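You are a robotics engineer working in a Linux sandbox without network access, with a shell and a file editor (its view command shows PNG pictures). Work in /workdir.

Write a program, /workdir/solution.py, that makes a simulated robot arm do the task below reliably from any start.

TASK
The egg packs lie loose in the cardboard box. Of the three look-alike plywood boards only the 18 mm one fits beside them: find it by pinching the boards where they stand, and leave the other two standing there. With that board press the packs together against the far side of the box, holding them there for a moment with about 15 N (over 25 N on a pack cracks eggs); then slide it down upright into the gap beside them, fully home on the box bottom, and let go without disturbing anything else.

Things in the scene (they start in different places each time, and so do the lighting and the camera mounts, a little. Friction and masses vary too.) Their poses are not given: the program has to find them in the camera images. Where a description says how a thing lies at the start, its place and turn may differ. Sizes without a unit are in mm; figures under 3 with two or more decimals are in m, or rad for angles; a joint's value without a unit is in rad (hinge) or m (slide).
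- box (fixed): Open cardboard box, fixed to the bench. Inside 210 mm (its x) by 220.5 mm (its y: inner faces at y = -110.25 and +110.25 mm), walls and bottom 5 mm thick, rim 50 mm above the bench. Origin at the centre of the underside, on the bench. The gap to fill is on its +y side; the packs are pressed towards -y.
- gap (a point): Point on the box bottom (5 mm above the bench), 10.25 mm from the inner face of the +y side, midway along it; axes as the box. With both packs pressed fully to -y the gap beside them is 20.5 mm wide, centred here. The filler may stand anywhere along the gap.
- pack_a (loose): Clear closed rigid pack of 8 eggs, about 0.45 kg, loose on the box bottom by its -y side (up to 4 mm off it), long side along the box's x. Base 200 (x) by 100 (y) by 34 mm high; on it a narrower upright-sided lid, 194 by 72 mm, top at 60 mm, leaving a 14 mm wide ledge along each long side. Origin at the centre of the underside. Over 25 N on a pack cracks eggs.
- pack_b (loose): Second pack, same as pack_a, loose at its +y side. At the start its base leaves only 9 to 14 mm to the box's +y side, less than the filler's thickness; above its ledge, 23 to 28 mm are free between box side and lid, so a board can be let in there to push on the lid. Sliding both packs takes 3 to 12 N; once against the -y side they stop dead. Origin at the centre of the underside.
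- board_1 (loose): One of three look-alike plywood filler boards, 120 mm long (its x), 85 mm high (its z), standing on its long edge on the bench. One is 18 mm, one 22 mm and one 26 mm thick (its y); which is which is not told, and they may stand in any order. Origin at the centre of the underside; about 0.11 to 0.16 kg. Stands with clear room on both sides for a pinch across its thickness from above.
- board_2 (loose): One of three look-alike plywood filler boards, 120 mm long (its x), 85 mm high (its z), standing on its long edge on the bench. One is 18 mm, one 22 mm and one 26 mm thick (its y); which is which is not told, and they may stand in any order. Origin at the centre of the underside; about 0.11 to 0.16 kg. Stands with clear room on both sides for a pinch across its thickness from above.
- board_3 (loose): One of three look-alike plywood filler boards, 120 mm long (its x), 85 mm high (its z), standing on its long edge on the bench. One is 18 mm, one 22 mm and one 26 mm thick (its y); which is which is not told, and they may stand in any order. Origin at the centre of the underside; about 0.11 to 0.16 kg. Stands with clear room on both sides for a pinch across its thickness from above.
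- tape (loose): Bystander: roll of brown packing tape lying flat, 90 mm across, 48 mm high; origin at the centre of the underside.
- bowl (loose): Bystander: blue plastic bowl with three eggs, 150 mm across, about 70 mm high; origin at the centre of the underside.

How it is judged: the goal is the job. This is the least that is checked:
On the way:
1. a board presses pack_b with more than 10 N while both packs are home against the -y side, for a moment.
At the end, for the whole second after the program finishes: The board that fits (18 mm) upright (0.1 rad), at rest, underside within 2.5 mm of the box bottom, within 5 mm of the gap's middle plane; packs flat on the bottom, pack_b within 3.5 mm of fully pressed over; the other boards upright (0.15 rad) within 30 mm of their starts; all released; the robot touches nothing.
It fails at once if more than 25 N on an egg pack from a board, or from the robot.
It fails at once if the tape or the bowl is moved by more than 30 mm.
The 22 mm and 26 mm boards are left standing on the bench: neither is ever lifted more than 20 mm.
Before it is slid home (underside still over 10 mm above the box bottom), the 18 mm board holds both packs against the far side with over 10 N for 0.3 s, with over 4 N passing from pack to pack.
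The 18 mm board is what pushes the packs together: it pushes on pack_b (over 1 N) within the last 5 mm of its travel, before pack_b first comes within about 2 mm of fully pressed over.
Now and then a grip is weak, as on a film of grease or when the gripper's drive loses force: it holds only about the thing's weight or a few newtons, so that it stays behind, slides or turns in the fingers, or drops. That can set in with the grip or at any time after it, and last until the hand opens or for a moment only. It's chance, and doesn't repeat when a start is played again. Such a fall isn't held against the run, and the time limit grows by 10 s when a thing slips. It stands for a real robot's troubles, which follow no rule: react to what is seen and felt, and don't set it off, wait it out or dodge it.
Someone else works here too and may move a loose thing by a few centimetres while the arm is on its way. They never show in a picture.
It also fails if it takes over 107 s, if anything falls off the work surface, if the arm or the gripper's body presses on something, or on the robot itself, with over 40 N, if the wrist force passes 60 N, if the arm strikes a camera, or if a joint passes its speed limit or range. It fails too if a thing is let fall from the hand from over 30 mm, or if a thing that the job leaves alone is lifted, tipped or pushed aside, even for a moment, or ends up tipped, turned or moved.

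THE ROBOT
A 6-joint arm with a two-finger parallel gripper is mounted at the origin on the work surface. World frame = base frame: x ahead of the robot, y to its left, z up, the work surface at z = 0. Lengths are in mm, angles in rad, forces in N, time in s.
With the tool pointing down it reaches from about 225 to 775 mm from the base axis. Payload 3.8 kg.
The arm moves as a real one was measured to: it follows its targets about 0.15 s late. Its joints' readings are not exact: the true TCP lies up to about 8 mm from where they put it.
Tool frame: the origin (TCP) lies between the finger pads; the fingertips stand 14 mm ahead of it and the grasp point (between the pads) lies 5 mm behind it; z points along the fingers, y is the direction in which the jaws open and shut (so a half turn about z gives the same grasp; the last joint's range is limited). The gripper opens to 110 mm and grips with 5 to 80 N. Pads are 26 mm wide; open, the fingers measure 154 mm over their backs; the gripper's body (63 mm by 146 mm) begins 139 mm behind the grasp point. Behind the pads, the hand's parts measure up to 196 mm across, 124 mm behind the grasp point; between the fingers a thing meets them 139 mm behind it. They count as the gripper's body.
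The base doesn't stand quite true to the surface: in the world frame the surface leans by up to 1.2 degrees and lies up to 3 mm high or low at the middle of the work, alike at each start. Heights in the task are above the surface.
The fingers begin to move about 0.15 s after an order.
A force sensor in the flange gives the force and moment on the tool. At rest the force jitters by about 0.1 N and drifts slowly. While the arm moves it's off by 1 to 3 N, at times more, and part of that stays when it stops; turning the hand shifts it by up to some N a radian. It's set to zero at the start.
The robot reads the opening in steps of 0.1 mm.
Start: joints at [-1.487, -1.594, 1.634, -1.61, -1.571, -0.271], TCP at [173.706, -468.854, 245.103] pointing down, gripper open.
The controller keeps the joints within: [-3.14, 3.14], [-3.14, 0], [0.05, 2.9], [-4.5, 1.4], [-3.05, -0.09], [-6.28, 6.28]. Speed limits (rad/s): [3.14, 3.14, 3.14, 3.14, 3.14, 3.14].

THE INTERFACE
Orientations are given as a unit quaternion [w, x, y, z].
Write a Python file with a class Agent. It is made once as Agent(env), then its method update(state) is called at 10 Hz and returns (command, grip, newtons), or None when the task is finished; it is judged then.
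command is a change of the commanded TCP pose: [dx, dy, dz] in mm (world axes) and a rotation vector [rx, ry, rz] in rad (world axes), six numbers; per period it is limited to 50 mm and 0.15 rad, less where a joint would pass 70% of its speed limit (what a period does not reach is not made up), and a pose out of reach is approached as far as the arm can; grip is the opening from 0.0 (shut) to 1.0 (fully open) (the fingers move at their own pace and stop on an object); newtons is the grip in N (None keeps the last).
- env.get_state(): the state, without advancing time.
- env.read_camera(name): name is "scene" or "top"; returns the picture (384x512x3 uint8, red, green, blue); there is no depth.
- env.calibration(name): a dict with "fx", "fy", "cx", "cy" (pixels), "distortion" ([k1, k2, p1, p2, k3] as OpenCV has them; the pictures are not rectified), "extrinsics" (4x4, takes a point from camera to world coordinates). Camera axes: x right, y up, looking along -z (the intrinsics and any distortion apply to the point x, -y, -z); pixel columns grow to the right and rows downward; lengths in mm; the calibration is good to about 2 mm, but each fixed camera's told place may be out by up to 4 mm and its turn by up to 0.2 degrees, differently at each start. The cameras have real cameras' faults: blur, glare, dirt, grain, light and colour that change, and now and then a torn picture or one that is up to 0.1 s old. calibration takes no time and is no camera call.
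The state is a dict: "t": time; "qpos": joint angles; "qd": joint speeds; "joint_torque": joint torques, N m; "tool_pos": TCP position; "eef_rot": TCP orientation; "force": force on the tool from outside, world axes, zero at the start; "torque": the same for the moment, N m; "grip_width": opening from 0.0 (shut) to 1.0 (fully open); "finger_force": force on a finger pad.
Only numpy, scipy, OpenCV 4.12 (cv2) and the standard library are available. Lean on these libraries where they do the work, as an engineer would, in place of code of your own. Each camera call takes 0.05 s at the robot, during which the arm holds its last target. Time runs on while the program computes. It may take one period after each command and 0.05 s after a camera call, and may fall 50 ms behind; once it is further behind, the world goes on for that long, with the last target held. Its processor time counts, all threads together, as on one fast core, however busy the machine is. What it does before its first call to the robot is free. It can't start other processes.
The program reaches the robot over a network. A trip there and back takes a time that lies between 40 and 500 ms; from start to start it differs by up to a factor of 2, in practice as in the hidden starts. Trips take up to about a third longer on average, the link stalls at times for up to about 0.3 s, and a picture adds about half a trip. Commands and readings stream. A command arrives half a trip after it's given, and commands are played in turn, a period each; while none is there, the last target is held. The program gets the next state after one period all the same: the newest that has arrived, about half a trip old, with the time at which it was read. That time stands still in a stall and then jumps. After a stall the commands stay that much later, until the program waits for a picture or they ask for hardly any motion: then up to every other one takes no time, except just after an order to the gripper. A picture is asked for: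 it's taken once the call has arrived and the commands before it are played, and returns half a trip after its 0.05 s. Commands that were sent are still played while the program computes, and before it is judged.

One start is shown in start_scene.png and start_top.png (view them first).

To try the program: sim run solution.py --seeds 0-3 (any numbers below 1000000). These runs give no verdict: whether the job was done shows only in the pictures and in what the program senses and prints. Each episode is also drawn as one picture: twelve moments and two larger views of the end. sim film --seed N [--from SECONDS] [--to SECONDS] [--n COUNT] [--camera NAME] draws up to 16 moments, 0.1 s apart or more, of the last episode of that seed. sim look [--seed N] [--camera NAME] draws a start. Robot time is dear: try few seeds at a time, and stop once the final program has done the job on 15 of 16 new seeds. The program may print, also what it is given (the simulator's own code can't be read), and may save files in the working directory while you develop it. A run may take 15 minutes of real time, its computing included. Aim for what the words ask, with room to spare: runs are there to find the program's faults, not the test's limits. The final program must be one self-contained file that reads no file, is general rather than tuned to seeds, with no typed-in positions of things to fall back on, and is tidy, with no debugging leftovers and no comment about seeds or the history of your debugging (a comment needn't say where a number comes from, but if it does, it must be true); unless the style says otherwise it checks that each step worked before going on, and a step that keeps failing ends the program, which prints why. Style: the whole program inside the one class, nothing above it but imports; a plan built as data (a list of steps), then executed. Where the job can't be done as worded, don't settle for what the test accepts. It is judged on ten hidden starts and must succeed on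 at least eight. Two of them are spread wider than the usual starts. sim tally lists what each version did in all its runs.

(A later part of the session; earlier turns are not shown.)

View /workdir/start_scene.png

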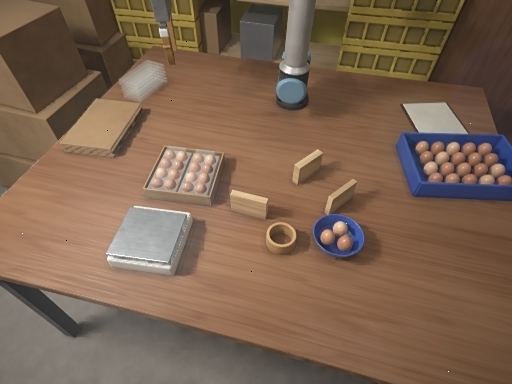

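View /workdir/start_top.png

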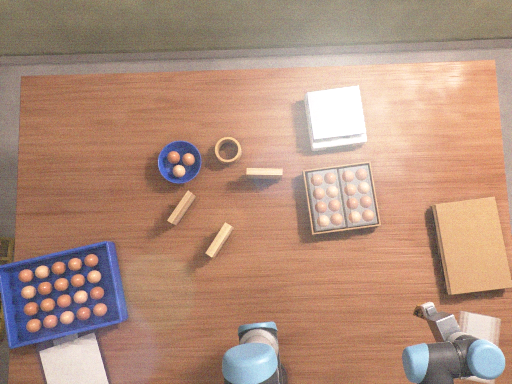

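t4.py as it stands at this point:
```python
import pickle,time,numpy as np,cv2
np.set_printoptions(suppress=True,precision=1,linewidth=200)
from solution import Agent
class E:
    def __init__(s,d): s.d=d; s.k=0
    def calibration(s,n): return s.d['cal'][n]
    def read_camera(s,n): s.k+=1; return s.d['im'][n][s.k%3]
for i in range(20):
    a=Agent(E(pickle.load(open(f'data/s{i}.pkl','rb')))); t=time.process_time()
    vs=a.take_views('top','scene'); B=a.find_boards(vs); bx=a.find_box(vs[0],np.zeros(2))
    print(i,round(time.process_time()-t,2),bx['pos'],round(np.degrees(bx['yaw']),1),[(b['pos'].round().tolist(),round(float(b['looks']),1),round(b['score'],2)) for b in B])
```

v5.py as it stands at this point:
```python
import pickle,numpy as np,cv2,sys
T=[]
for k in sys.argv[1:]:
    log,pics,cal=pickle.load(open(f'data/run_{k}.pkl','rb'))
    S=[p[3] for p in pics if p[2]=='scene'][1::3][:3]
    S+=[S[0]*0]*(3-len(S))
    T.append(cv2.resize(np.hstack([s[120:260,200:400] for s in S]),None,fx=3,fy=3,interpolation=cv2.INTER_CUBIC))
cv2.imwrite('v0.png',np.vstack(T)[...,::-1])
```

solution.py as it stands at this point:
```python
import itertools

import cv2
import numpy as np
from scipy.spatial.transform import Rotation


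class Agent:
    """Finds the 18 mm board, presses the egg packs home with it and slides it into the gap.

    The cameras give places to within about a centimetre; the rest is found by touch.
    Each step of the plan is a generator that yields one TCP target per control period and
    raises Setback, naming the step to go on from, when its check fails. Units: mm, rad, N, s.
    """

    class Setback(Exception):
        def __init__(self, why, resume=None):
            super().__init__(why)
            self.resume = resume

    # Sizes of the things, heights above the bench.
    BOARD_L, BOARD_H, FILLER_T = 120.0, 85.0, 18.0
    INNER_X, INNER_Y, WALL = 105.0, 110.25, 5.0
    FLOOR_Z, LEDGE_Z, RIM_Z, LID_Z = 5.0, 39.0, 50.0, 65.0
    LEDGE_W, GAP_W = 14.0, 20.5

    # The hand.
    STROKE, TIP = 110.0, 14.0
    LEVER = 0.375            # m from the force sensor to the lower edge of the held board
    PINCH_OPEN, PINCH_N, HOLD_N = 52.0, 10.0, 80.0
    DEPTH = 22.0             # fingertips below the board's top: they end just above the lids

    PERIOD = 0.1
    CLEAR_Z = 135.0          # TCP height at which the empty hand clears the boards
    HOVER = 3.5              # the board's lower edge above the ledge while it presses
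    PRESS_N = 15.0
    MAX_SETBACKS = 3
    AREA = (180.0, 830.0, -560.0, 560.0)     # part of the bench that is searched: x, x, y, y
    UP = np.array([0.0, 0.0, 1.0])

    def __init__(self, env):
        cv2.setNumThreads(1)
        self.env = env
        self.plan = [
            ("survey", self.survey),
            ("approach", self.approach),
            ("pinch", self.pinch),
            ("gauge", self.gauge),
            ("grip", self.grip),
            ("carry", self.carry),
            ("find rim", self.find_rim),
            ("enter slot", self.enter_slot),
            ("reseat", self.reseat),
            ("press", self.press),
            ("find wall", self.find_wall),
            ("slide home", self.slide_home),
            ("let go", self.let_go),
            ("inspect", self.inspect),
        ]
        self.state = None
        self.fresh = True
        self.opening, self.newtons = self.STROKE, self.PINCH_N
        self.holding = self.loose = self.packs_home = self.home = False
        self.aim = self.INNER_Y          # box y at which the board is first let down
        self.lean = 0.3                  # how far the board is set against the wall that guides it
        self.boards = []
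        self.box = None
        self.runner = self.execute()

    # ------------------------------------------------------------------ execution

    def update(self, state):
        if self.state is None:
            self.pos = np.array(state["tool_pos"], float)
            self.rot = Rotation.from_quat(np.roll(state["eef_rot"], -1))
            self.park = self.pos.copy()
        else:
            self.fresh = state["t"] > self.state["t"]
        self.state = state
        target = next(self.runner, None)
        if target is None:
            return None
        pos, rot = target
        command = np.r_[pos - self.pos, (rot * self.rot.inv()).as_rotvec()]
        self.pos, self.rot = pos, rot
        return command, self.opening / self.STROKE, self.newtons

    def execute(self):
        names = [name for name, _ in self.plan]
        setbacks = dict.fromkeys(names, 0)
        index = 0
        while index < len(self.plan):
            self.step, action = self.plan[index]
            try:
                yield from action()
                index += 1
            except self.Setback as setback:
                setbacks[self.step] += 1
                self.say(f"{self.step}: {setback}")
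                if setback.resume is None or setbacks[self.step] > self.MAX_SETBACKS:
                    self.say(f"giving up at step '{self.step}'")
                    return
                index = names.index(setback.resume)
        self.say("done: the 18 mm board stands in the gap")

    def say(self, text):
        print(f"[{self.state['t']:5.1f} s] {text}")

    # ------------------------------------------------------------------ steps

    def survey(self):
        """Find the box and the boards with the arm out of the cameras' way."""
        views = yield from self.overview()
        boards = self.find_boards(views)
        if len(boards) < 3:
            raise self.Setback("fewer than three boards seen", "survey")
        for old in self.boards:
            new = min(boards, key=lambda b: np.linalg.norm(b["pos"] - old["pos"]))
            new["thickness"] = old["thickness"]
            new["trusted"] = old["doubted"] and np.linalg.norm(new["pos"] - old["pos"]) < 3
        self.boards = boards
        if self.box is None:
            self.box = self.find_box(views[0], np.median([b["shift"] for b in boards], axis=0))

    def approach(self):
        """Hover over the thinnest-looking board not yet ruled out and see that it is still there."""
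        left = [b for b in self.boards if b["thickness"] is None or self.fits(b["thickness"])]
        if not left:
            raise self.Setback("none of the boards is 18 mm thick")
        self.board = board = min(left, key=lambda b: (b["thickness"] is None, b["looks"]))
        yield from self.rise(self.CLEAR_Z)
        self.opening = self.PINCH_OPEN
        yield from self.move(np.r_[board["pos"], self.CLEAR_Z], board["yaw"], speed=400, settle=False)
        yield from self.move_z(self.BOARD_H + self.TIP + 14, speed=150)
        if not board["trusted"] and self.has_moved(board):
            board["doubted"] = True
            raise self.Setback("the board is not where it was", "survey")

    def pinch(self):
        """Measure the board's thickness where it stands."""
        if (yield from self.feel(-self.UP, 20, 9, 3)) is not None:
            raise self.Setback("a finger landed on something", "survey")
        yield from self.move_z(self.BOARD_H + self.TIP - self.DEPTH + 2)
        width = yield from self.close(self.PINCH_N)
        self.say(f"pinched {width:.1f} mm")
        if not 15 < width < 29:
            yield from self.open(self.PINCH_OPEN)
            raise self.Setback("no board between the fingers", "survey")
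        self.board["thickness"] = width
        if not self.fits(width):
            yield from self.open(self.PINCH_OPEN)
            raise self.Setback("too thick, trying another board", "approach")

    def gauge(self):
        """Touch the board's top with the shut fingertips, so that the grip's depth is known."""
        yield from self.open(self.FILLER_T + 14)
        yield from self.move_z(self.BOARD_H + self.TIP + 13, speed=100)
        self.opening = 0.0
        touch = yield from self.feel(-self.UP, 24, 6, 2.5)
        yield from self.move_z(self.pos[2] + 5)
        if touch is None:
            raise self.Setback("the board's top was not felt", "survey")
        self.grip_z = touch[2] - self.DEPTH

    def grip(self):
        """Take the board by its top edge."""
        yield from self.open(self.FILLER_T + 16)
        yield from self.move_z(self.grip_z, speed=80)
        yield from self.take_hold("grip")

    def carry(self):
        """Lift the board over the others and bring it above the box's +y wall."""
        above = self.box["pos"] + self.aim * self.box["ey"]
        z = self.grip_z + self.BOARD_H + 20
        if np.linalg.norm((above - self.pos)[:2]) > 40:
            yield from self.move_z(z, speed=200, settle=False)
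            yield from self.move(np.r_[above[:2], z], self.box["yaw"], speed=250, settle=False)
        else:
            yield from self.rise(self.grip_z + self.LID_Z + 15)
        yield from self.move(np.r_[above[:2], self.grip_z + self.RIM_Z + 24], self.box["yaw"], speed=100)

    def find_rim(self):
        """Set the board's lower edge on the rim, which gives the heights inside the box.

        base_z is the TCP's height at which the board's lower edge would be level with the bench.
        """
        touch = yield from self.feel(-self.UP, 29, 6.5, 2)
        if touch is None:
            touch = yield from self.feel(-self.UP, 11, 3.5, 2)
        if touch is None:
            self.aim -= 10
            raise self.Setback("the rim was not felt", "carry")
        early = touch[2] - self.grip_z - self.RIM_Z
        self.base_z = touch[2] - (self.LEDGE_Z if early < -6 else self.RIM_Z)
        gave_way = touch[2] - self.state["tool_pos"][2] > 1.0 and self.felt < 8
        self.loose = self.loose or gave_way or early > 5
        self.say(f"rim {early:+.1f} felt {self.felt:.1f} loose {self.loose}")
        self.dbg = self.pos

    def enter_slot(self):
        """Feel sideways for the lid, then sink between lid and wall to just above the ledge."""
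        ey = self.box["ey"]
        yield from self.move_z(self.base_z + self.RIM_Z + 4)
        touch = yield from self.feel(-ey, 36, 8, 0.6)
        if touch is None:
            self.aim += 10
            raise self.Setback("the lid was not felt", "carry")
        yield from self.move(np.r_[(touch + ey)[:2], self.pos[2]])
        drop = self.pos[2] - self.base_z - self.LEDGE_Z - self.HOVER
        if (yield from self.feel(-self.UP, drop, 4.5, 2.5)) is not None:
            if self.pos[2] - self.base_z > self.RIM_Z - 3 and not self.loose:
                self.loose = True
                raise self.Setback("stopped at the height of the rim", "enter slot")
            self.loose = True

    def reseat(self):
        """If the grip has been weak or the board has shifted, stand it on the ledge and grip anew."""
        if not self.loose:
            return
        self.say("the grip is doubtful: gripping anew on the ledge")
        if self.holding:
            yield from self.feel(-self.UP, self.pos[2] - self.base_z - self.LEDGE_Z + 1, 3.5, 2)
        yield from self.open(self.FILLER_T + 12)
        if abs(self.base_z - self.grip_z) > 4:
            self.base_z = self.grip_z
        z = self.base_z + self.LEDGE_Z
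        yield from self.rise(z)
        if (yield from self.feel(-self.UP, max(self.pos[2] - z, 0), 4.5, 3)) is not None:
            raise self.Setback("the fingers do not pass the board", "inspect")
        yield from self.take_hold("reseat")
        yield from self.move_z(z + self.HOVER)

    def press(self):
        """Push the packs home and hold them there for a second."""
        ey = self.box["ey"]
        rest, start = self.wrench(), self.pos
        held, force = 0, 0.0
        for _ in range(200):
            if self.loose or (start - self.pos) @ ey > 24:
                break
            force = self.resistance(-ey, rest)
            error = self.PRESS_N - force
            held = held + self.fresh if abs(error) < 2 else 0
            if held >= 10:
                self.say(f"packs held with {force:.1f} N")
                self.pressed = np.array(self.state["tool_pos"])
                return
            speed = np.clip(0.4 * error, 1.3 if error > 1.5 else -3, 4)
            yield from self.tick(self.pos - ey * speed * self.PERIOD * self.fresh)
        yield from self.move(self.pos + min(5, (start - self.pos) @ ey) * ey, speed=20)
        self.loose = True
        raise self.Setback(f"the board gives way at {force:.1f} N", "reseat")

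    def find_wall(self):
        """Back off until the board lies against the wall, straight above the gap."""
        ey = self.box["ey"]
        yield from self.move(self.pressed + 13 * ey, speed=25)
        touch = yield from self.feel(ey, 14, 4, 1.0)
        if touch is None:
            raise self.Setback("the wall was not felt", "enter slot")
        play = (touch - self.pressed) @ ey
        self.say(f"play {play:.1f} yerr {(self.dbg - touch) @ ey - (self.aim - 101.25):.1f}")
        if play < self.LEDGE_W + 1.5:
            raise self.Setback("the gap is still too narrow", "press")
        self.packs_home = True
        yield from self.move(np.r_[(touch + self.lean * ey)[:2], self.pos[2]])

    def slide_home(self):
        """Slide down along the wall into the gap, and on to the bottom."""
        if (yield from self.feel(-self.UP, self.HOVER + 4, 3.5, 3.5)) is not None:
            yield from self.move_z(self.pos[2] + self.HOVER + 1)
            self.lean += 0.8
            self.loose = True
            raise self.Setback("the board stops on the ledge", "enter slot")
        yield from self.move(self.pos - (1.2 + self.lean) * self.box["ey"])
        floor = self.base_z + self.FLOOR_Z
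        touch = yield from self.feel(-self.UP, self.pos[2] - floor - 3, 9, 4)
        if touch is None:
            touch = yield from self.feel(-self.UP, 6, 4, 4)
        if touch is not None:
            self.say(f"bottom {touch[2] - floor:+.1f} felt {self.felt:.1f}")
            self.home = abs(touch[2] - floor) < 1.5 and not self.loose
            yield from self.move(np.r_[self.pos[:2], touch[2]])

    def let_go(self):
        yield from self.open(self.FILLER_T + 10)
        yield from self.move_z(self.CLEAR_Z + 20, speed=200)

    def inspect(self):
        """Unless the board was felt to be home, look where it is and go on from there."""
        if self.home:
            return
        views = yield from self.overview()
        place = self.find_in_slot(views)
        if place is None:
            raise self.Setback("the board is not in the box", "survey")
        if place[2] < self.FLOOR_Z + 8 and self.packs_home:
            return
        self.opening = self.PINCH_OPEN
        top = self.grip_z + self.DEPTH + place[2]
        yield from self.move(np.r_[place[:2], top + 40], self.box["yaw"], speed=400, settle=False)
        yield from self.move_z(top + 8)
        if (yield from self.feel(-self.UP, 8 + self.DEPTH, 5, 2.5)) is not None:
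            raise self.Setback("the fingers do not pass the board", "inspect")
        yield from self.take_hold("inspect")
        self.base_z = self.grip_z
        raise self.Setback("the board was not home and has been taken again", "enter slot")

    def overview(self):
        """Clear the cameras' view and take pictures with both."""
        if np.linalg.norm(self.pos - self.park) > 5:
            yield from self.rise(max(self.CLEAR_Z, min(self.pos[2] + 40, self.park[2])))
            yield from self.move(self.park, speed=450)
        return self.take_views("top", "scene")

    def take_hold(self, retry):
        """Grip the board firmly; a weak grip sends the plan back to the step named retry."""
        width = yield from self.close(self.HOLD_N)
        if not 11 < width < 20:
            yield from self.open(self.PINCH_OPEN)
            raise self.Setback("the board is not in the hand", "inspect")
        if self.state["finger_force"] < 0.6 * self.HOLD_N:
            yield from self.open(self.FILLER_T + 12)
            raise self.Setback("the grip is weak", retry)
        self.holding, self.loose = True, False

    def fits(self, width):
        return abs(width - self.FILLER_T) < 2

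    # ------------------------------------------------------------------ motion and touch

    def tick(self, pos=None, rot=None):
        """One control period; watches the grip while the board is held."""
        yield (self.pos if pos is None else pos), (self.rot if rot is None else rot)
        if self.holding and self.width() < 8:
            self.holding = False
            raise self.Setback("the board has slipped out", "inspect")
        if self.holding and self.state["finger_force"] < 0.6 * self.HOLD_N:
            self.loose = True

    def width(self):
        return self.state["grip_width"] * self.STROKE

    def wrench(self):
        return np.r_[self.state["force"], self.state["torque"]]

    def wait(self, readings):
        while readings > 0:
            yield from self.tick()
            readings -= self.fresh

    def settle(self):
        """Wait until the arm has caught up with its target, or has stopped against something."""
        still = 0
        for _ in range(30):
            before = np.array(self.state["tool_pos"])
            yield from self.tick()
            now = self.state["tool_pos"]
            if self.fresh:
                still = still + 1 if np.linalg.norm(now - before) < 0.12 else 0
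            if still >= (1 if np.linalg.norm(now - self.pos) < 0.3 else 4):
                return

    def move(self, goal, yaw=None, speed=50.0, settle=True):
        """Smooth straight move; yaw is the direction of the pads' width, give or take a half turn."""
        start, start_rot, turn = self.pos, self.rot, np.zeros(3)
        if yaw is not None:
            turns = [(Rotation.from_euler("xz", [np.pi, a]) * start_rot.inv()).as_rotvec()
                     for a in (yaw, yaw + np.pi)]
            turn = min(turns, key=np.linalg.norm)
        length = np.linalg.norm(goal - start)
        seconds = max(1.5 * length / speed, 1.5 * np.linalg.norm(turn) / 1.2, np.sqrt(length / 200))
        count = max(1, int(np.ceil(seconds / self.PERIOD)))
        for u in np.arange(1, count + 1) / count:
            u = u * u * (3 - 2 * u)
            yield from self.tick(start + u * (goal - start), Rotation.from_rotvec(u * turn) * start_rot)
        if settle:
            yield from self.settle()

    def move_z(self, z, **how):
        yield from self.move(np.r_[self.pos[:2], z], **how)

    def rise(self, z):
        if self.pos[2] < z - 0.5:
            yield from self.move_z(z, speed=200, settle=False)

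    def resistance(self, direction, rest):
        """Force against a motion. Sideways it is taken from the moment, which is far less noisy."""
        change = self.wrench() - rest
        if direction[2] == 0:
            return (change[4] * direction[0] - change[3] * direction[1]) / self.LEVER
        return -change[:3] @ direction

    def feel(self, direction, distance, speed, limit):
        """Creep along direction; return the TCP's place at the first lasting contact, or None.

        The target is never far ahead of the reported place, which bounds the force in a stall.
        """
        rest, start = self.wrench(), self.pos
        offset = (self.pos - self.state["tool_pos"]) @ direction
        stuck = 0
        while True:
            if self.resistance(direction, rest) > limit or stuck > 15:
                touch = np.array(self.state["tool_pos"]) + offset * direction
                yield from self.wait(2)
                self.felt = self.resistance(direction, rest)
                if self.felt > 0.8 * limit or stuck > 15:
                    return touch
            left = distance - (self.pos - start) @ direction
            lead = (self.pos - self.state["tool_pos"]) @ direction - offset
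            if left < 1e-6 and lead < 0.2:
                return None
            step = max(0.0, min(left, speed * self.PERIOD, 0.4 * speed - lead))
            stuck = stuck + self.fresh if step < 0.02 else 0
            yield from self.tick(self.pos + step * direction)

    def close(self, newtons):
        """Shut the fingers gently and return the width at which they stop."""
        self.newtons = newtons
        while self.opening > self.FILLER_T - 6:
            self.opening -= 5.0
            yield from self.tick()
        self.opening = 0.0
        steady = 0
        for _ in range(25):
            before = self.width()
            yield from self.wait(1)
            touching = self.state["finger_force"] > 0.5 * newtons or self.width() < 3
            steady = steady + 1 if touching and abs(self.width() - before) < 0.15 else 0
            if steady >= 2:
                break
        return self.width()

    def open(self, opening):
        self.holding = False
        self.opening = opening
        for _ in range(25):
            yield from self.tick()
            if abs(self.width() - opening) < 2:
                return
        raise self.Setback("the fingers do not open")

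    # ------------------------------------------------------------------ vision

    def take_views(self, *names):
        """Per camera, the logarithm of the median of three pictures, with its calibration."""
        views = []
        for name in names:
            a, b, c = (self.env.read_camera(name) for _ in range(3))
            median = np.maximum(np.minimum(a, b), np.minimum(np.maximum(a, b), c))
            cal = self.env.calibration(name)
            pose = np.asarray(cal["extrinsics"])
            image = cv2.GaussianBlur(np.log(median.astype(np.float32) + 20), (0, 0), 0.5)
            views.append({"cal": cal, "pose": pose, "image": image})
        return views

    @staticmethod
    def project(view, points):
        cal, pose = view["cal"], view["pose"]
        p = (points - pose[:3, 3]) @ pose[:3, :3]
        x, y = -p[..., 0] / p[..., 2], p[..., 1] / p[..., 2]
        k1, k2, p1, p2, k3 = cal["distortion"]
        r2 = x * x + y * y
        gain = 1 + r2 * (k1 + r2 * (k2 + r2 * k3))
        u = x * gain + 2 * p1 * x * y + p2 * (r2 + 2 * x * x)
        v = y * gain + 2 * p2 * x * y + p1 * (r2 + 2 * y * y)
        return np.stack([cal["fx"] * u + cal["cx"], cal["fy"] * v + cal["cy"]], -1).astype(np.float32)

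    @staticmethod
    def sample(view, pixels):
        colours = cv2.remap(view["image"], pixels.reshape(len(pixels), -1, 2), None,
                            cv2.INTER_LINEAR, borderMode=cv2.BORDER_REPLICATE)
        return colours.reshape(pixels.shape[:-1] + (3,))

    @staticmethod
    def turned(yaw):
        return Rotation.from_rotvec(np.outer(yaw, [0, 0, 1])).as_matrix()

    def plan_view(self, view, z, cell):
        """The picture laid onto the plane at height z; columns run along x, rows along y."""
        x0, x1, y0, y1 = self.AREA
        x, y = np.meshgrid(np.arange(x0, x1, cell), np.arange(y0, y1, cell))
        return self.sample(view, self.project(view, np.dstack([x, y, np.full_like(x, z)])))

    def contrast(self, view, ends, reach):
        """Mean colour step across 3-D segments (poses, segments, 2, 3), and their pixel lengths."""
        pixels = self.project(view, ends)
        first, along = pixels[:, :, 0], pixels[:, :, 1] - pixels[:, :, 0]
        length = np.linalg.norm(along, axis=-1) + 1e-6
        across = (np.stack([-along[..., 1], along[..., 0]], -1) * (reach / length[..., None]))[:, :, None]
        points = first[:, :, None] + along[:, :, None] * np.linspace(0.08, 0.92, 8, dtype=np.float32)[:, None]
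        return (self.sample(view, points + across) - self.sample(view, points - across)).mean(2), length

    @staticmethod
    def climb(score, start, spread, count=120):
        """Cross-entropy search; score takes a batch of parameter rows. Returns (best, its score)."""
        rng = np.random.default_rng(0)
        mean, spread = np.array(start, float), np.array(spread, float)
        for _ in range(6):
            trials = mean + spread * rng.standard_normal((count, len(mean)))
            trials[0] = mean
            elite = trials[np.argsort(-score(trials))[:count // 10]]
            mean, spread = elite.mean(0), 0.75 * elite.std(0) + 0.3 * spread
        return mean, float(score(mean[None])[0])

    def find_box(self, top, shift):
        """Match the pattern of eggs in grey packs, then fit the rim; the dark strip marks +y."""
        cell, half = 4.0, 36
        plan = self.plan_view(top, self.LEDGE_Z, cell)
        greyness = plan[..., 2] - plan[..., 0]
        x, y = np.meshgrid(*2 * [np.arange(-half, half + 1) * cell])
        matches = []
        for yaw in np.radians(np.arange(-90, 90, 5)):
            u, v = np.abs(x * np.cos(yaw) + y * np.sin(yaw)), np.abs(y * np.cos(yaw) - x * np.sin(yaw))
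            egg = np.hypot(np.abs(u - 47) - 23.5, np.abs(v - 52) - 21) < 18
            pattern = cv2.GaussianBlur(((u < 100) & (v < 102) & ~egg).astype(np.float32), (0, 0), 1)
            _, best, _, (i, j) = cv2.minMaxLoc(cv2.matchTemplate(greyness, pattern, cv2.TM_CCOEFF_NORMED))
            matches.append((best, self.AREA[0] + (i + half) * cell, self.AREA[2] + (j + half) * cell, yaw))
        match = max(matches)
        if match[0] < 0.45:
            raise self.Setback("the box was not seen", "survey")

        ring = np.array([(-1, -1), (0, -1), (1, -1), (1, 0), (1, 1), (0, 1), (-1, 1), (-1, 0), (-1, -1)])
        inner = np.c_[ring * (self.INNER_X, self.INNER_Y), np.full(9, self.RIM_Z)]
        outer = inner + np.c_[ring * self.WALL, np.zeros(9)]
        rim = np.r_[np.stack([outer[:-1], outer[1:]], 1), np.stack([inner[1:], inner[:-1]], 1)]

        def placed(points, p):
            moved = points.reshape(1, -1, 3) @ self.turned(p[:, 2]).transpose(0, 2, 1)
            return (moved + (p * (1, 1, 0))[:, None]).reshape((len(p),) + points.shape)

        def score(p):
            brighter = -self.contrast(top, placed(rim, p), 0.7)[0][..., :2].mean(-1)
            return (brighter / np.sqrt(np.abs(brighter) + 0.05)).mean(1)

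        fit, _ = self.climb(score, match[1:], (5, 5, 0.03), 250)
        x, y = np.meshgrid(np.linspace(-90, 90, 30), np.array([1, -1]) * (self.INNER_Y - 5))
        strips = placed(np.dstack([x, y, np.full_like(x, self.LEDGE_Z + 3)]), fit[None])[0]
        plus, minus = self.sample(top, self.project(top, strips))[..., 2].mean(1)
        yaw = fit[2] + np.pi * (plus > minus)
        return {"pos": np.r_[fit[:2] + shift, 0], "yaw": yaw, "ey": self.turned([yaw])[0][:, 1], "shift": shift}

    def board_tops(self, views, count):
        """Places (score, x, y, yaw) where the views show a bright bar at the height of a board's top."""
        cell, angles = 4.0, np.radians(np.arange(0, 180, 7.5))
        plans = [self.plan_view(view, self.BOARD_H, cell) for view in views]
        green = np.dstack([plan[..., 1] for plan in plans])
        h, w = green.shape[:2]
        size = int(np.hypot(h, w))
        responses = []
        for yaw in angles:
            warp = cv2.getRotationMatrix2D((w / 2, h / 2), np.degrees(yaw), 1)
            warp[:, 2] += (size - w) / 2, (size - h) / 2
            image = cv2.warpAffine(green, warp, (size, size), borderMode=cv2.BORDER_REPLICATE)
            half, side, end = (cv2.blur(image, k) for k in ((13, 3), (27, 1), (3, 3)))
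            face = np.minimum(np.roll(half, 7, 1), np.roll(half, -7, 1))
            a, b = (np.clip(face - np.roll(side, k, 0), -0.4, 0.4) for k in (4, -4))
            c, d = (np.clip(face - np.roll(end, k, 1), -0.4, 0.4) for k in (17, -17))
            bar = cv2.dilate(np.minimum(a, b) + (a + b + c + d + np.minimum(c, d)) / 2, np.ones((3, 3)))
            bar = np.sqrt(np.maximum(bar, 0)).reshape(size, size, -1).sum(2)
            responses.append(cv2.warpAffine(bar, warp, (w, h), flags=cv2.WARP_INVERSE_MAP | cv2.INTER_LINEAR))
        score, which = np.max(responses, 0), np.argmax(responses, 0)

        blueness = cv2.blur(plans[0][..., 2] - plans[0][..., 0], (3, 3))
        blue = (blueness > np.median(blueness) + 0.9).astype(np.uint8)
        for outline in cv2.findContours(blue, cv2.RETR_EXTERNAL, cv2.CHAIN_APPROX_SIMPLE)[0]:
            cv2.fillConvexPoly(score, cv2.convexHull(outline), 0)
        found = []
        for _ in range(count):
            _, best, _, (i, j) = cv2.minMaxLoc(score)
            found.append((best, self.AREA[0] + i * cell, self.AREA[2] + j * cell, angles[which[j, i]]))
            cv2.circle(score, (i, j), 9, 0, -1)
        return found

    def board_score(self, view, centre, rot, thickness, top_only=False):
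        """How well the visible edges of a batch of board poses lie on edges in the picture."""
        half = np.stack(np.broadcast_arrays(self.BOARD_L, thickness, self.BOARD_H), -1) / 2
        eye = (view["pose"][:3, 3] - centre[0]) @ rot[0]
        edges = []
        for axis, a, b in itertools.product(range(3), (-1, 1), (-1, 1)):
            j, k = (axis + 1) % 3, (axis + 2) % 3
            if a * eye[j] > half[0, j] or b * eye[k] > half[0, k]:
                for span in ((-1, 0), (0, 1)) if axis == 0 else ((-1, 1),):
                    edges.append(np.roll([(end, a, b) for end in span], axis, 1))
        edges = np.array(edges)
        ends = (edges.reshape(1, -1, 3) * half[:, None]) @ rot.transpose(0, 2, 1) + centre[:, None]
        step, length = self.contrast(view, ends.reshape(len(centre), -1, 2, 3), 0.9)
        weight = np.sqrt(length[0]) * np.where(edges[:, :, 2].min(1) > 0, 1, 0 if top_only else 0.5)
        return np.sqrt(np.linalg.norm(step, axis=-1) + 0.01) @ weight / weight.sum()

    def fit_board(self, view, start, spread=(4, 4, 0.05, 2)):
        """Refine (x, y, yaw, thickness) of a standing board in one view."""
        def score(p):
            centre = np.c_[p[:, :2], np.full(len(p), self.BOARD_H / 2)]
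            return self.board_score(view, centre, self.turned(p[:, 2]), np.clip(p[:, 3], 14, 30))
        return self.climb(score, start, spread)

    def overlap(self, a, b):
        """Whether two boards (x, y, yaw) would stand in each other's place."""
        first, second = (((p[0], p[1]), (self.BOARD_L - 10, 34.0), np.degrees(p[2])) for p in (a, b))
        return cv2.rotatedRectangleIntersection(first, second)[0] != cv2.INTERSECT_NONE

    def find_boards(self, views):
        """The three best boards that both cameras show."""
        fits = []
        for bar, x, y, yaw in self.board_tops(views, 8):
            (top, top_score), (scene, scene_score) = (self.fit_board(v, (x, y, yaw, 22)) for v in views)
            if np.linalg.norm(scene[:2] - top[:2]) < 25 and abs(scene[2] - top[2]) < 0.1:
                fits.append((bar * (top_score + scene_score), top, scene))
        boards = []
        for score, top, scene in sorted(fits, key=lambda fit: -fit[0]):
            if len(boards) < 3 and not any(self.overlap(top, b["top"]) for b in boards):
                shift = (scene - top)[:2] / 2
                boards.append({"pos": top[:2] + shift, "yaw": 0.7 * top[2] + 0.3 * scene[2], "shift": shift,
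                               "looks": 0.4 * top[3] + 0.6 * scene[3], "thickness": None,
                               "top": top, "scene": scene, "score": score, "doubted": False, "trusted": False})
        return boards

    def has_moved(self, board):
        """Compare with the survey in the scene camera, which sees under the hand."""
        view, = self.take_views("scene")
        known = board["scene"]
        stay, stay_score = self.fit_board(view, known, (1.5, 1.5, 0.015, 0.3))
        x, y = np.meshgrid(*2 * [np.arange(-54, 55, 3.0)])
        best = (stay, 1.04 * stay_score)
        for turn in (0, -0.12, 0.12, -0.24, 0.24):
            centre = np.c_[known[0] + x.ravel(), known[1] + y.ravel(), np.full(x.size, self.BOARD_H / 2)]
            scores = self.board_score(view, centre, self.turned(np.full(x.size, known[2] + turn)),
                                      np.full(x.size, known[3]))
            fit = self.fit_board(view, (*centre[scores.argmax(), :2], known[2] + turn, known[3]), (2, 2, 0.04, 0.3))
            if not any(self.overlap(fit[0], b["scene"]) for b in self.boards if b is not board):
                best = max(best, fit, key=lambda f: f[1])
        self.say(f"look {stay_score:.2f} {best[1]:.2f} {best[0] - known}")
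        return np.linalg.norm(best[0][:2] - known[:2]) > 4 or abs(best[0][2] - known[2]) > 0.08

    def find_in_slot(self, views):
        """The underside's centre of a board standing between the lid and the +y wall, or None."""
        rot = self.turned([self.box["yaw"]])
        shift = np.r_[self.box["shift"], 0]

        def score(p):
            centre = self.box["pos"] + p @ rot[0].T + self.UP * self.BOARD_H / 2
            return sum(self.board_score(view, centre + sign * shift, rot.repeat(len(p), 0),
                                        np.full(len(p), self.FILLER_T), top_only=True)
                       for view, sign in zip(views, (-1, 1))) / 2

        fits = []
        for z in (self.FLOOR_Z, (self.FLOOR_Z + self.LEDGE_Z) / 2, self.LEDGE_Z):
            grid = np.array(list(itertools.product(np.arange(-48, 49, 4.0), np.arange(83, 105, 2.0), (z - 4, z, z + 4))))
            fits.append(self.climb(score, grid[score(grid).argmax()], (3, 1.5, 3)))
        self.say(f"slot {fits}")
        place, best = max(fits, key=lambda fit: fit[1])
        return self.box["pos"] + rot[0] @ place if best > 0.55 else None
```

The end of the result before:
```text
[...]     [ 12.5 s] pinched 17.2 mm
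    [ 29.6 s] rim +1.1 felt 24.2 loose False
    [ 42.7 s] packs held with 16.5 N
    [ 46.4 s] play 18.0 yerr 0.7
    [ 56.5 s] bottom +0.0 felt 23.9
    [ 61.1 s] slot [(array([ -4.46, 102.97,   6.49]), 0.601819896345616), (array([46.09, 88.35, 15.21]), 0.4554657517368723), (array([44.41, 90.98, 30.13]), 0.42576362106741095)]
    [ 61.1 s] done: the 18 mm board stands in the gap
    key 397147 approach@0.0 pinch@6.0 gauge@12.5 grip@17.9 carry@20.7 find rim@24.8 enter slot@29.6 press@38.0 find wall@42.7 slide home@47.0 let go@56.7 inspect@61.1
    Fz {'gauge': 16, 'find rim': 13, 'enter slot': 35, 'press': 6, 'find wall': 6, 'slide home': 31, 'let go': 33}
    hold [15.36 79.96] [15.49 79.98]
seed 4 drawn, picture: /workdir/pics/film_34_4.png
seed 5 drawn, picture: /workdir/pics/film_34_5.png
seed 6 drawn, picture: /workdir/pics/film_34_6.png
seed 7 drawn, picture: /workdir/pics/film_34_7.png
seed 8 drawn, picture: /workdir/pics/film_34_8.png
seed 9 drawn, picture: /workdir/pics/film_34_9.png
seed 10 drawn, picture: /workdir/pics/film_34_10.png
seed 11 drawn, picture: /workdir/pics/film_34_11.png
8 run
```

```bash
cd /workdir; cat > t5.py <<'E'
import pickle,numpy as np,cv2,itertools
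np.set_printoptions(suppress=True,precision=2,linewidth=200)
from solution import Agent
class E:
    def __init__(s,pics,cal): s.p=list(pics); s.cal=cal
    def calibration(s,n): return s.cal[n]
    def read_camera(s,n): p=s.p.pop(0); assert p[2]==n; return p[3]
for k in (390749,398946,427002,387287,421005,398161,425750,397147):
    log,pics,cal=pickle.load(open(f'data/run_{k}.pkl','rb'))
    a=Agent(E(pics[:6]+pics[-6:],cal)); a.state={'t':0}
    v0=a.take_views('top','scene'); v1=a.take_views('top','scene'); B=a.find_boards(v0); a.box=a.find_box(v0[0],np.median([b['shift'] for b in B],0))
    a.say=lambda s:None
    rot=a.turned([a.box['yaw']]); shift=np.r_[a.box['shift'],0]
    def sc(views,p):
        c=a.box['pos']+p@rot[0].T+[0,0,42.5]
        return np.array([a.board_score(v,c+s*shift,rot.repeat(len(p),0),np.full(len(p),18.),True) for v,s in zip(views,(-1,1))])
    grid=np.array(list(itertools.product(np.arange(-48,49,4.),np.arange(85,105,2.),np.arange(1,46,4.))))
    s0,s1=sc(v0,grid),sc(v1,grid); i=s1.mean(0).argmax(); j=s0.mean(0).argmax()
    print(k,'present',grid[i],s1[:,i],'before',s0[:,i],'empty best',grid[j],s0[:,j],'| boards now',[round(b['score'],2) for b in a.find_boards(v1)],[round(b['score'],2) for b in B],[(b['shift']-a.box['shift']).round() for b in a.find_boards(v1)][2:])
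E
python t5.py
```

```text
390749 present [ -4. 101.   1.] [0.98 0.9 ] before [0.52 0.56] empty best [32. 93. 13.] [0.68 0.5 ] | boards now [3.99, 3.22, 2.85] [3.4, 3.21, 2.81] [array([ 0., -0.])]
398946 present [ -4. 101.   5.] [0.78 0.63] before [0.5  0.34] empty best [28. 99. 21.] [0.63 0.37] | boards now [3.71, 3.2, 2.85] [3.92, 3.7, 3.25] [array([-2., -1.])]
427002 present [  4. 101.   5.] [0.8  0.72] before [0.49 0.57] empty best [ -4. 103.   9.] [0.54 0.66] | boards now [2.96, 2.91, 2.77] [3.26, 2.9, 2.74] [array([-1.,  0.])]
387287 present [  0. 101.   5.] [0.97 0.73] before [0.57 0.43] empty best [36. 89. 25.] [0.68 0.43] | boards now [3.56, 3.54, 3.5] [3.71, 3.53, 3.51] [array([ 1., -0.])]
421005 present [  4. 103.   9.] [0.94 0.86] before [0.55 0.44] empty best [ 44. 101.  29.] [0.66 0.81] | boards now [4.16, 3.81, 3.33] [3.82, 3.64, 3.53] [array([-0., -0.])]
398161 present [ -4. 101.   5.] [0.65 0.66] before [0.59 0.49] empty best [  4. 103.   9.] [0.64 0.56] | boards now [3.66, 2.99, 2.87] [3.68, 3.28, 2.94] [array([-3.,  1.])]
425750 present [  4. 101.   5.] [0.8  0.64] before [0.51 0.33] empty best [32. 97. 13.] [0.7 0.4] | boards now [3.86, 3.82, 2.97] [3.86, 3.78, 3.73] [array([-2., -0.])]
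397147 present [ -4. 103.   5.] [0.51 0.67] before [0.39 0.41] empty best [36. 97.  5.] [0.58 0.46] | boards now [2.67, 2.36, 1.8] [2.9, 2.63, 2.47] [array([-3.,  0.])]
```

```bash
cd /workdir; cat > ed2.py <<'E'
s=open('solution.py').read()
def rep(a,b):
    global s
    assert s.count(a)==1,a
    s=s.replace(a,b)
def between(a,b,new):
    global s
    i=s.index(a); j=s.index(b,i) if b else len(s)
    s=s[:i]+new+s[j:]
between("    def survey(self):","    def pinch(self):",'''    def survey(self):
        """Find the box and the boards with the arm out of the cameras' way."""
        views = yield from self.overview()
        boards = self.find_boards(views)
        if not boards:
            raise self.Setback("no board seen", "survey")
        for old in self.boards:
            new = min(boards, key=lambda b: np.linalg.norm(b["pos"] - old["pos"]))
            distance = np.linalg.norm(new["pos"] - old["pos"])
            new["ruled out"] |= old["ruled out"] and distance < 45
            new["confirmed"] |= old["doubted"] and distance < 3
        self.boards = boards
        if self.box is None:
            self.box = self.find_box(views[0], np.median([b["shift"] for b in boards], axis=0))
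            self.first_views = views

    def approach(self):
        """Hover over the thinnest-looking board not yet ruled out and see that it is still there."""
        left = [b for b in self.boards if not b["ruled out"]]
        if not left:
            raise self.Setback("no standing board is left that could be the 18 mm one", "survey")
        self.board = board = min(left, key=lambda b: b["looks"])
        yield from self.rise(self.CLEAR_Z)
        self.opening = self.PINCH_OPEN
        yield from self.move(np.r_[board["pos"], self.CLEAR_Z], board["yaw"], speed=380, settle=False)
        yield from self.arrive(np.r_[board["pos"], self.BOARD_H + self.TIP + 14], board["yaw"])
        if not board["confirmed"] and self.has_moved(board):
            board["doubted"] = True
            raise self.Setback("the board is not where it was", "survey")

''')
rep('''        self.board["thickness"] = width
        if not self.fits(width):
            yield from self.open(self.PINCH_OPEN)
            raise self.Setback("too thick, trying another board", "approach")
''','''        if width > self.FILLER_T + 1.5:
            self.board["ruled out"] = True
            yield from self.open(self.PINCH_OPEN)
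            raise self.Setback("too thick, trying another board", "approach")
        for board in self.boards:
            board["ruled out"] = board is not self.board
''')
between("    def fits(self","    # ------------------------------------------------------------------ motion","")
rep('''        yield from self.move(np.r_[above[:2], self.grip_z + self.RIM_Z + 24], self.box["yaw"], speed=100)''','''        yield from self.arrive(np.r_[above[:2], self.grip_z + self.RIM_Z + 24], self.box["yaw"])''')
rep('''        touch = yield from self.feel(-self.UP, 29, 6.5, 2)
        if touch is None:
            touch = yield from self.feel(-self.UP, 11, 3.5, 2)''','''        touch = yield from self.feel(-self.UP, 29, 6.5, 2)
        if touch is None:
            touch = yield from self.feel(-self.UP, 11, self.CREEP, 2)''')
rep('''        gave_way = touch[2] - self.state["tool_pos"][2] > 1.0 and self.felt < 8
        self.loose = self.loose or gave_way or early > 5
''','''        self.loose = self.loose or abs(early) > 5 or self.peak < 5
''')
between("        drop = self.pos[2] - self.base_z - self.LEDGE_Z - self.HOVER","    def reseat",'''        drop = self.pos[2] - self.base_z - self.LEDGE_Z - self.HOVER
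        touch = yield from self.feel(-self.UP, drop, self.CREEP, 2.5)
        if touch is not None:
            self.loose = True
            if touch[2] - self.base_z > self.RIM_Z - 3 and not self.setbacks["enter slot"]:
                self.base_z = touch[2] - self.RIM_Z
                raise self.Setback("stopped as if on the rim", "enter slot")
            self.base_z = touch[2] - self.LEDGE_Z

''')
rep('''        setbacks = dict.fromkeys(names, 0)\n''','')
rep("                setbacks[self.step] += 1","                self.setbacks[self.step] += 1")
rep("or setbacks[self.step] >","or self.setbacks[self.step] >")
rep("        self.state = None\n","        self.setbacks = {name: 0 for name, _ in self.plan}\n        self.state = None\n")
rep("self.LEDGE_Z + 1, 3.5, 2)","self.LEDGE_Z + 1, self.CREEP, 2)")
rep("max(self.pos[2] - z, 0), 4.5, 3)","max(self.pos[2] - z, 0), self.CREEP, 2.5)")
rep('''                self.pressed = np.array(self.state["tool_pos"])
''','''                self.pressed = np.array(self.state["tool_pos"])
''')
rep("        self.packs_home = True\n","")
rep("self.holding = self.loose = self.packs_home = self.home = False","self.holding = self.loose = self.home = False\n        self.pressed = None")
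rep("and self.packs_home:","and self.pressed is not None:")
rep("self.HOVER + 4, 3.5, 3.5)","self.HOVER + 3, self.CREEP, 3.5)")
rep('''self.pos[2] - floor - 3, 9, 4)''','''self.pos[2] - floor - 2.5, 8, 4)''')
rep('''self.feel(-self.UP, 6, 4, 4)''','''self.feel(-self.UP, 5, self.CREEP, 4)''')
rep("8 + self.DEPTH, 5, 2.5)","8 + self.DEPTH, self.CREEP, 2.5)")
s=s.replace("{self.felt:.1f}","{self.peak:.1f}")
rep('''        place = self.find_in_slot(views)
        if place is None:
            raise self.Setback("the board is not in the box", "survey")
''','''        if len(self.find_boards(views)) == 3:
            raise self.Setback("the board stands on the bench", "survey")
        place = self.find_in_slot(views)
        if place is None:
            raise self.Setback("the board is not seen standing anywhere; it may have toppled", "survey")
''')
rep("    PRESS_N = 15.0\n","    CREEP = 3.0              # mm/s downwards wherever a pack may be met\n    PRESS_N = 15.0\n")
rep("1.5 * np.linalg.norm(turn) / 1.2","1.5 * np.linalg.norm(turn) / 1.1")
rep('''    def move_z(self''','''    def arrive(self, goal, yaw):
        """End a long move, and make up what the controller dropped at its speed limits."""
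        yield from self.move(goal, yaw, speed=120)
        rot = Rotation.from_quat(np.roll(self.state["eef_rot"], -1))
        if np.linalg.norm((goal - self.state["tool_pos"])[:2]) > 2 or (rot * self.rot.inv()).magnitude() > 0.01:
            self.pos, self.rot = np.array(self.state["tool_pos"], float), rot
            yield from self.move(goal, yaw)

    def move_z(self''')
between("    def feel(self","    def close(self",'''    def feel(self, direction, distance, speed, limit):
        """Creep along direction; return the TCP's place at the first true contact, or None.

        The target is never far ahead of the reported place, which bounds the force in a stall.
        On contact it is drawn back at once; the readings still under way tell a touch from noise,
        and the highest of them is kept in self.peak.
        """
        rest, start = self.wrench(), self.pos
        offset = (self.pos - self.state["tool_pos"]) @ direction
        stuck = 0
        while True:
            lead = (self.pos - self.state["tool_pos"]) @ direction - offset
            if self.resistance(direction, rest) > limit or stuck > 15:
                yield from self.tick(self.pos - lead * direction)
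                forces = [self.resistance(direction, rest)]
                for _ in range(3):
                    yield from self.wait(1)
                    forces.append(self.resistance(direction, rest))
                self.peak = max(forces)
                if sorted(forces)[-2] > 0.8 * limit or stuck > 15:
                    yield from self.settle()
                    return self.pos
                continue
            left = distance - (self.pos - start) @ direction
            if left < 1e-6 and lead < 0.2:
                return None
            step = max(0.0, min(left, speed * self.PERIOD, 0.4 * speed - lead))
            stuck = stuck + self.fresh if step < 0.02 else 0
            yield from self.tick(self.pos + step * direction)

''')
rep('''self.state["finger_force"] > 0.5 * newtons or''','''self.state["finger_force"] > 2 or''')
between('''        """The three best boards''',"    def has_moved",'''        """Up to three boards that both cameras show standing on the bench.

        Each is placed midway between the two cameras' fits; "shift" leads from the top one there.
        """
        fits = []
        for bar, x, y, yaw in self.board_tops(views, 8):
            (top, top_score), (scene, scene_score) = (self.fit_board(v, (x, y, yaw, 22)) for v in views)
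            in_box = self.box and np.linalg.norm(top[:2] - self.box["pos"][:2]) < self.INNER_Y + self.WALL + 5
            if np.linalg.norm(scene[:2] - top[:2]) < 25 and abs(scene[2] - top[2]) < 0.1 and not in_box:
                fits.append((bar * (top_score + scene_score), top, scene))
        boards = []
        for score, top, scene in sorted(fits, key=lambda fit: -fit[0]):
            shift = (scene - top)[:2] / 2
            if score < self.BOARD_SCORE or any(self.overlap(top, b["top"]) for b in boards):
                continue
            if not boards or np.linalg.norm(shift - boards[0]["shift"]) < 6:
                boards.append({"pos": top[:2] + shift, "yaw": 0.7 * top[2] + 0.3 * scene[2], "shift": shift,
                               "looks": 0.4 * top[3] + 0.6 * scene[3], "top": top, "scene": scene, "score": score,
                               "ruled out": False, "doubted": False, "confirmed": False})
        return boards[:self.NB]

''')
rep("    MAX_SETBACKS = 3\n","    MAX_SETBACKS = 3\n    NB = 3\n    BOARD_SCORE = 1.6        # least score of a fit that counts as a board\n")
rep("known[:2]) > 4 or","known[:2]) > 6 or")
rep('''        def score(p):
            centre = self.box["pos"] + p''','''        def score(p, views=views):
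            centre = self.box["pos"] + p''')
between('''        self.say(f"slot {fits}")''',None,'''        place, best = max(fits, key=lambda fit: fit[1])
        without = score(place[None], self.first_views)[0]
        self.say(f"slot {place} {best:.2f} {without:.2f}")
        return self.box["pos"] + rot[0] @ place if best > without + 0.08 else None
''')
open('solution.py','w').write(s)
E
python ed2.py; sed -i 's/a=Agent(E(pickle.load(open(f.data\/s{i}.pkl.,.rb.))));/& a.NB=6; a.BOARD_SCORE=.5;/; s/(b\[.pos.\].round().tolist(),round(float(b\[.looks.\]),1),round(b\[.score.\],2))/(round(b["score"],2),(b["shift"]-B[0]["shift"]).round().tolist())/' t4.py; python t4.py
cat > devtail2.py <<'E'

Logged=Agent
class Agent(Logged):
    """fault injection"""
    def __init__(s,env):
        super().__init__(env); s.f0=None; s.over=False; s.t0=None
        key=int(abs(s.cal['top']['extrinsics'][0,3])*1000)
        s.fault=FAULTS.get(key); print('fault',s.fault)
    def find_boards(s,v):
        B=super().find_boards(v)
        if s.fault and s.fault[0]=='order':
            for b in B: b['looks']*=-1
        return B
    def find_box(s,*a):
        b=super().find_box(*a)
        if s.fault and s.fault[0]=='aim': s.aim+=s.fault[1]
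        if s.fault and s.fault[0]=='aim': b['yaw']+=s.fault[2]
        return b
    def update(s,st):
        r=super().update(st)
        if r is None or not s.fault or s.over or s.fault[0] in('order','aim'): return r
        step,delay,kind,dur=s.fault
        if s.t0 is None and s.step==step: s.t0=st['t']
        if s.t0 is not None and st['t']>=s.t0+delay:
            s.f0=(s.f0 or 0)+1
            if s.f0>dur or (kind=='weak' and s.opening>20): s.over=True; return r
            if kind=='weak': return r[0],r[1],5.
            return r[0],kind/110,r[2]
        return r
E
cat > mkf.sh <<'E'
(cat solution.py; sed 's/EXTRA=True/EXTRA=False/' devtail.py; echo "FAULTS=$1"; cat devtail2.py) > devf.py
E
sh mkf.sh "{404986:('order',),390079:('carry',0,19,8),399772:('carry',1.5,'weak',999),413042:('press',2.5,'weak',999)}"; sim run devf.py --seeds 0-3
```

```text
0 0.38 [ 533.  -211.2    0. ] -11.2 [(3.26, [0.0, 0.0]), (2.97, [2.0, -0.0]), (2.76, [1.0, -0.0])]
1 0.3 [ 608.  -258.2    0. ] 10.4 [(4.15, [0.0, 0.0]), (3.69, [-0.0, 1.0]), (3.41, [0.0, 0.0]), (1.25, [0.0, 4.0])]
2 0.27 [ 518.2 -133.9    0. ] -9.4 [(3.94, [0.0, 0.0]), (3.74, [0.0, 1.0]), (3.24, [-0.0, 0.0])]
3 0.27 [ 589.4 -198.3    0. ] 2.0 [(3.55, [0.0, 0.0]), (3.45, [1.0, -0.0]), (3.22, [-0.0, 0.0])]
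4 0.27 [ 521.7 -169.5    0. ] -9.9 [(3.39, [0.0, 0.0]), (3.24, [1.0, 1.0]), (2.82, [0.0, -0.0]), (1.15, [-5.0, -3.0])]
5 0.28 [ 515.6 -234.7    0. ] -5.0 [(3.94, [0.0, 0.0]), (3.73, [-0.0, -0.0]), (3.24, [1.0, -0.0]), (2.16, [-2.0, 1.0]), (2.01, [-3.0, 1.0])]
6 0.27 [ 507.7 -137.8    0. ] -2.7 [(3.23, [0.0, 0.0]), (2.94, [1.0, -0.0]), (2.76, [1.0, -0.0]), (1.56, [1.0, -4.0])]
7 0.27 [507.2 -97.6   0. ] -6.2 [(3.71, [0.0, 0.0]), (3.54, [-1.0, -1.0]), (3.5, [1.0, -1.0])]
8 0.27 [ 533.2 -123.5    0. ] 6.6 [(3.85, [0.0, 0.0]), (3.64, [-0.0, -1.0]), (3.53, [-0.0, -1.0])]
9 0.28 [ 562.5 -197.9    0. ] 6.2 [(3.68, [0.0, 0.0]), (3.27, [-0.0, -0.0]), (2.91, [-0.0, -0.0]), (2.17, [-3.0, 0.0])]
10 0.27 [ 510.3 -244.8    0. ] -8.2 [(3.86, [0.0, 0.0]), (3.78, [1.0, 0.0]), (3.71, [1.0, -0.0])]
11 0.28 [ 395.7 -288.1    0. ] -10.8 [(3.3, [0.0, 0.0]), (2.91, [-0.0, 0.0]), (2.37, [1.0, -0.0])]
12 0.28 [ 484.2 -260.     0. ] -7.5 [(3.65, [0.0, 0.0]), (3.54, [-0.0, -1.0]), (2.99, [1.0, -1.0])]
13 0.28 [ 585.1 -278.4    0. ] -5.5 [(3.71, [0.0, 0.0]), (3.66, [-0.0, -0.0]), (3.3, [1.0, -1.0]), (1.33, [0.0, -1.0])]
14 0.28 [ 502.2 -145.7    0. ] 8.3 [(3.27, [0.0, 0.0]), (3.13, [-1.0, -0.0]), (2.56, [-0.0, 0.0]), (1.44, [1.0, 4.0])]
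15 0.28 [ 560.6 -210.     0. ] -10.4 [(3.0, [0.0, 0.0]), (2.8, [0.0, -1.0]), (2.43, [1.0, -0.0]), (1.18, [-4.0, -3.0])]
16 0.28 [ 584.  -255.9    0. ] -3.6 [(3.76, [0.0, 0.0]), (2.99, [0.0, 0.0]), (2.07, [1.0, -0.0])]
17 0.31 [ 574.3 -195.7    0. ] -3.1 [(3.45, [0.0, 0.0]), (3.04, [0.0, 1.0]), (2.95, [0.0, -0.0]), (2.17, [-2.0, -2.0])]
18 0.33 [ 594.1 -286.6    0. ] -9.5 [(2.98, [0.0, 0.0]), (2.63, [1.0, -1.0]), (2.48, [0.0, -0.0])]
19 0.3 [ 456.4 -102.2    0. ] -9.9 [(4.06, [0.0, 0.0]), (3.89, [-0.0, -0.0]), (3.37, [-0.0, -0.0])]
seed 0: ran (77.61 s, 0.59 s of it while the program computed)
  peaks (forces smoothed over 0.04 s; joint_speed as a share of its limit): {'wrist_N': 21.31, 'joint_speed': 0.34}
  printed:
    fault ('order',)
    [  5.1 s] look 0.51 0.53 [-0.47 -0.83  0.05  0.39]
    [ 10.6 s] pinched 25.2 mm
    [ 11.1 s] pinch: too thick, trying another board
    [ 14.3 s] look 0.69 0.71 [ 0.32  0.41 -0.01 -0.65]
    [ 20.1 s] pinched 21.2 mm
    [ 20.7 s] pinch: too thick, trying another board
    [ 24.1 s] look 0.60 0.62 [-0.85  0.36 -0.02 -0.07]
    [ 30.4 s] pinched 17.2 mm
    [ 46.3 s] rim +0.4 felt 20.6 loose False
    [ 60.9 s] packs held with 15.7 N
    [ 64.6 s] play 18.5 yerr 2.5
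    [ 74.2 s] bottom +0.0 felt 14.1
    [ 76.2 s] done: the 18 mm board stands in the gap
    key 404986 approach@0.0 pinch@5.1 approach@11.1 pinch@14.3 approach@20.7 pinch@24.1 gauge@30.4 grip@35.6 carry@38.4 find rim@41.6 enter slot@46.3 press@55.8 find wall@60.9 slide home@65.2 let go@74.4 inspect@76.2
    Fz {'gauge': 11, 'find rim': 19, 'slide home': 13}
    hold [15.36 79.97] [15.36 80.02]
seed 1: ran (81.18 s, 0.96 s of it while the program computed)
  peaks (forces smoothed over 0.04 s; joint_speed as a share of its limit): {'wrist_N': 21.77, 'joint_speed': 0.33}
  printed:
    fault ('carry', 0, 19, 8)
    [  4.9 s] look 0.58 0.60 [-0.43 -0.02  0.   -0.39]
    [ 10.4 s] pinched 17.3 mm
    [ 18.9 s] carry: the board has slipped out
    [ 21.9 s] inspect: the board stands on the bench
    [ 28.4 s] look 0.57 0.60 [-0.53 -0.46 -0.01 -1.01]
    [ 34.0 s] pinched 17.2 mm
    [ 48.9 s] rim +1.1 felt 23.5 loose False
    [ 63.6 s] packs held with 15.2 N
    [ 67.5 s] play 18.3 yerr 7.8
    [ 77.7 s] bottom +0.1 felt 12.3
    [ 79.6 s] done: the 18 mm board stands in the gap
    key 390079 approach@0.0 pinch@4.9 gauge@10.4 grip@15.0 carry@17.6 inspect@18.9 approach@21.9 pinch@28.4 gauge@34.0 grip@38.7 carry@41.5 find rim@44.5 enter slot@48.9 press@59.3 find wall@63.6 slide home@67.9 let go@77.9 inspect@79.6
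    Fz {'gauge': 15, 'find rim': 22, 'slide home': 12}
    hold [15.36  0.  ] [19.07 80.01]
seed 2: ran (77.43 s, 0.63 s of it while the program computed)
  peaks (forces smoothed over 0.04 s; joint_speed as a share of its limit): {'wrist_N': 19.89, 'joint_speed': 0.38}; upsets: ['board_1 was moved 19 mm at 4.9 s']
  printed:
    fault ('carry', 1.5, 'weak', 999)
    [  6.0 s] look 0.49 0.54 [-3.7  -5.96  0.13 -0.61]
    [  6.0 s] approach: the board is not where it was
    [ 22.5 s] pinched 17.2 mm
    [ 39.4 s] rim +0.7 felt 10.6 loose True
    [ 49.6 s] the grip is doubtful: gripping anew on the ledge
    [ 58.8 s] packs held with 16.0 N
    [ 62.8 s] play 18.5 yerr 4.5
    [ 73.8 s] bottom -0.6 felt 19.2
    [ 75.9 s] done: the 18 mm board stands in the gap
    key 399772 approach@0.0 survey@6.0 approach@10.8 pinch@17.0 gauge@22.5 grip@28.1 carry@31.1 find rim@34.1 enter slot@39.4 reseat@49.6 press@54.0 find wall@58.8 slide home@63.3 let go@74.0 inspect@75.9
    Fz {'gauge': 13, 'find rim': 9, 'reseat': 6, 'slide home': 19}
    hold [15.36  5.  ] [17.61 80.02]
seed 3: ran (63.88 s, 0.41 s of it while the program computed)
  peaks (forces smoothed over 0.04 s; joint_speed as a share of its limit): {'wrist_N': 20.23, 'joint_speed': 0.36}; upsets: ['board_1 was moved 25 mm at 3.3 s']
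  printed:
    fault ('press', 2.5, 'weak', 999)
    [  5.5 s] look 0.48 0.50 [-3.02 -0.23 -0.06  0.07]
    [ 11.1 s] pinched 17.2 mm
    [ 27.1 s] rim +1.1 felt 20.2 loose False
    [ 39.6 s] press: the board gives way at 3.8 N
    [ 39.6 s] the grip is doubtful: gripping anew on the ledge
    [ 47.1 s] packs held with 15.5 N
    [ 50.9 s] play 18.3 yerr 0.8
    [ 60.5 s] bottom -0.3 felt 15.9
    [ 62.5 s] done: the 18 mm board stands in the gap
    key 413042 approach@0.0 pinch@5.5 gauge@11.1 grip@16.1 carry@18.8 find rim@22.6 enter slot@27.1 press@36.0 reseat@39.6 press@44.2 find wall@47.1 slide home@51.3 let go@60.6 inspect@62.5
    Fz {'gauge': 8, 'find rim': 19, 'reseat': 7, 'slide home': 14}
    hold [15.36  5.  ] [17.61 80.02]
seed 0 drawn, picture: /workdir/pics/film_38_0.png
seed 1 drawn, picture: /workdir/pics/film_38_1.png
seed 2 drawn, picture: /workdir/pics/film_38_2.png
seed 3 drawn, picture: /workdir/pics/film_38_3.png
4 run
```

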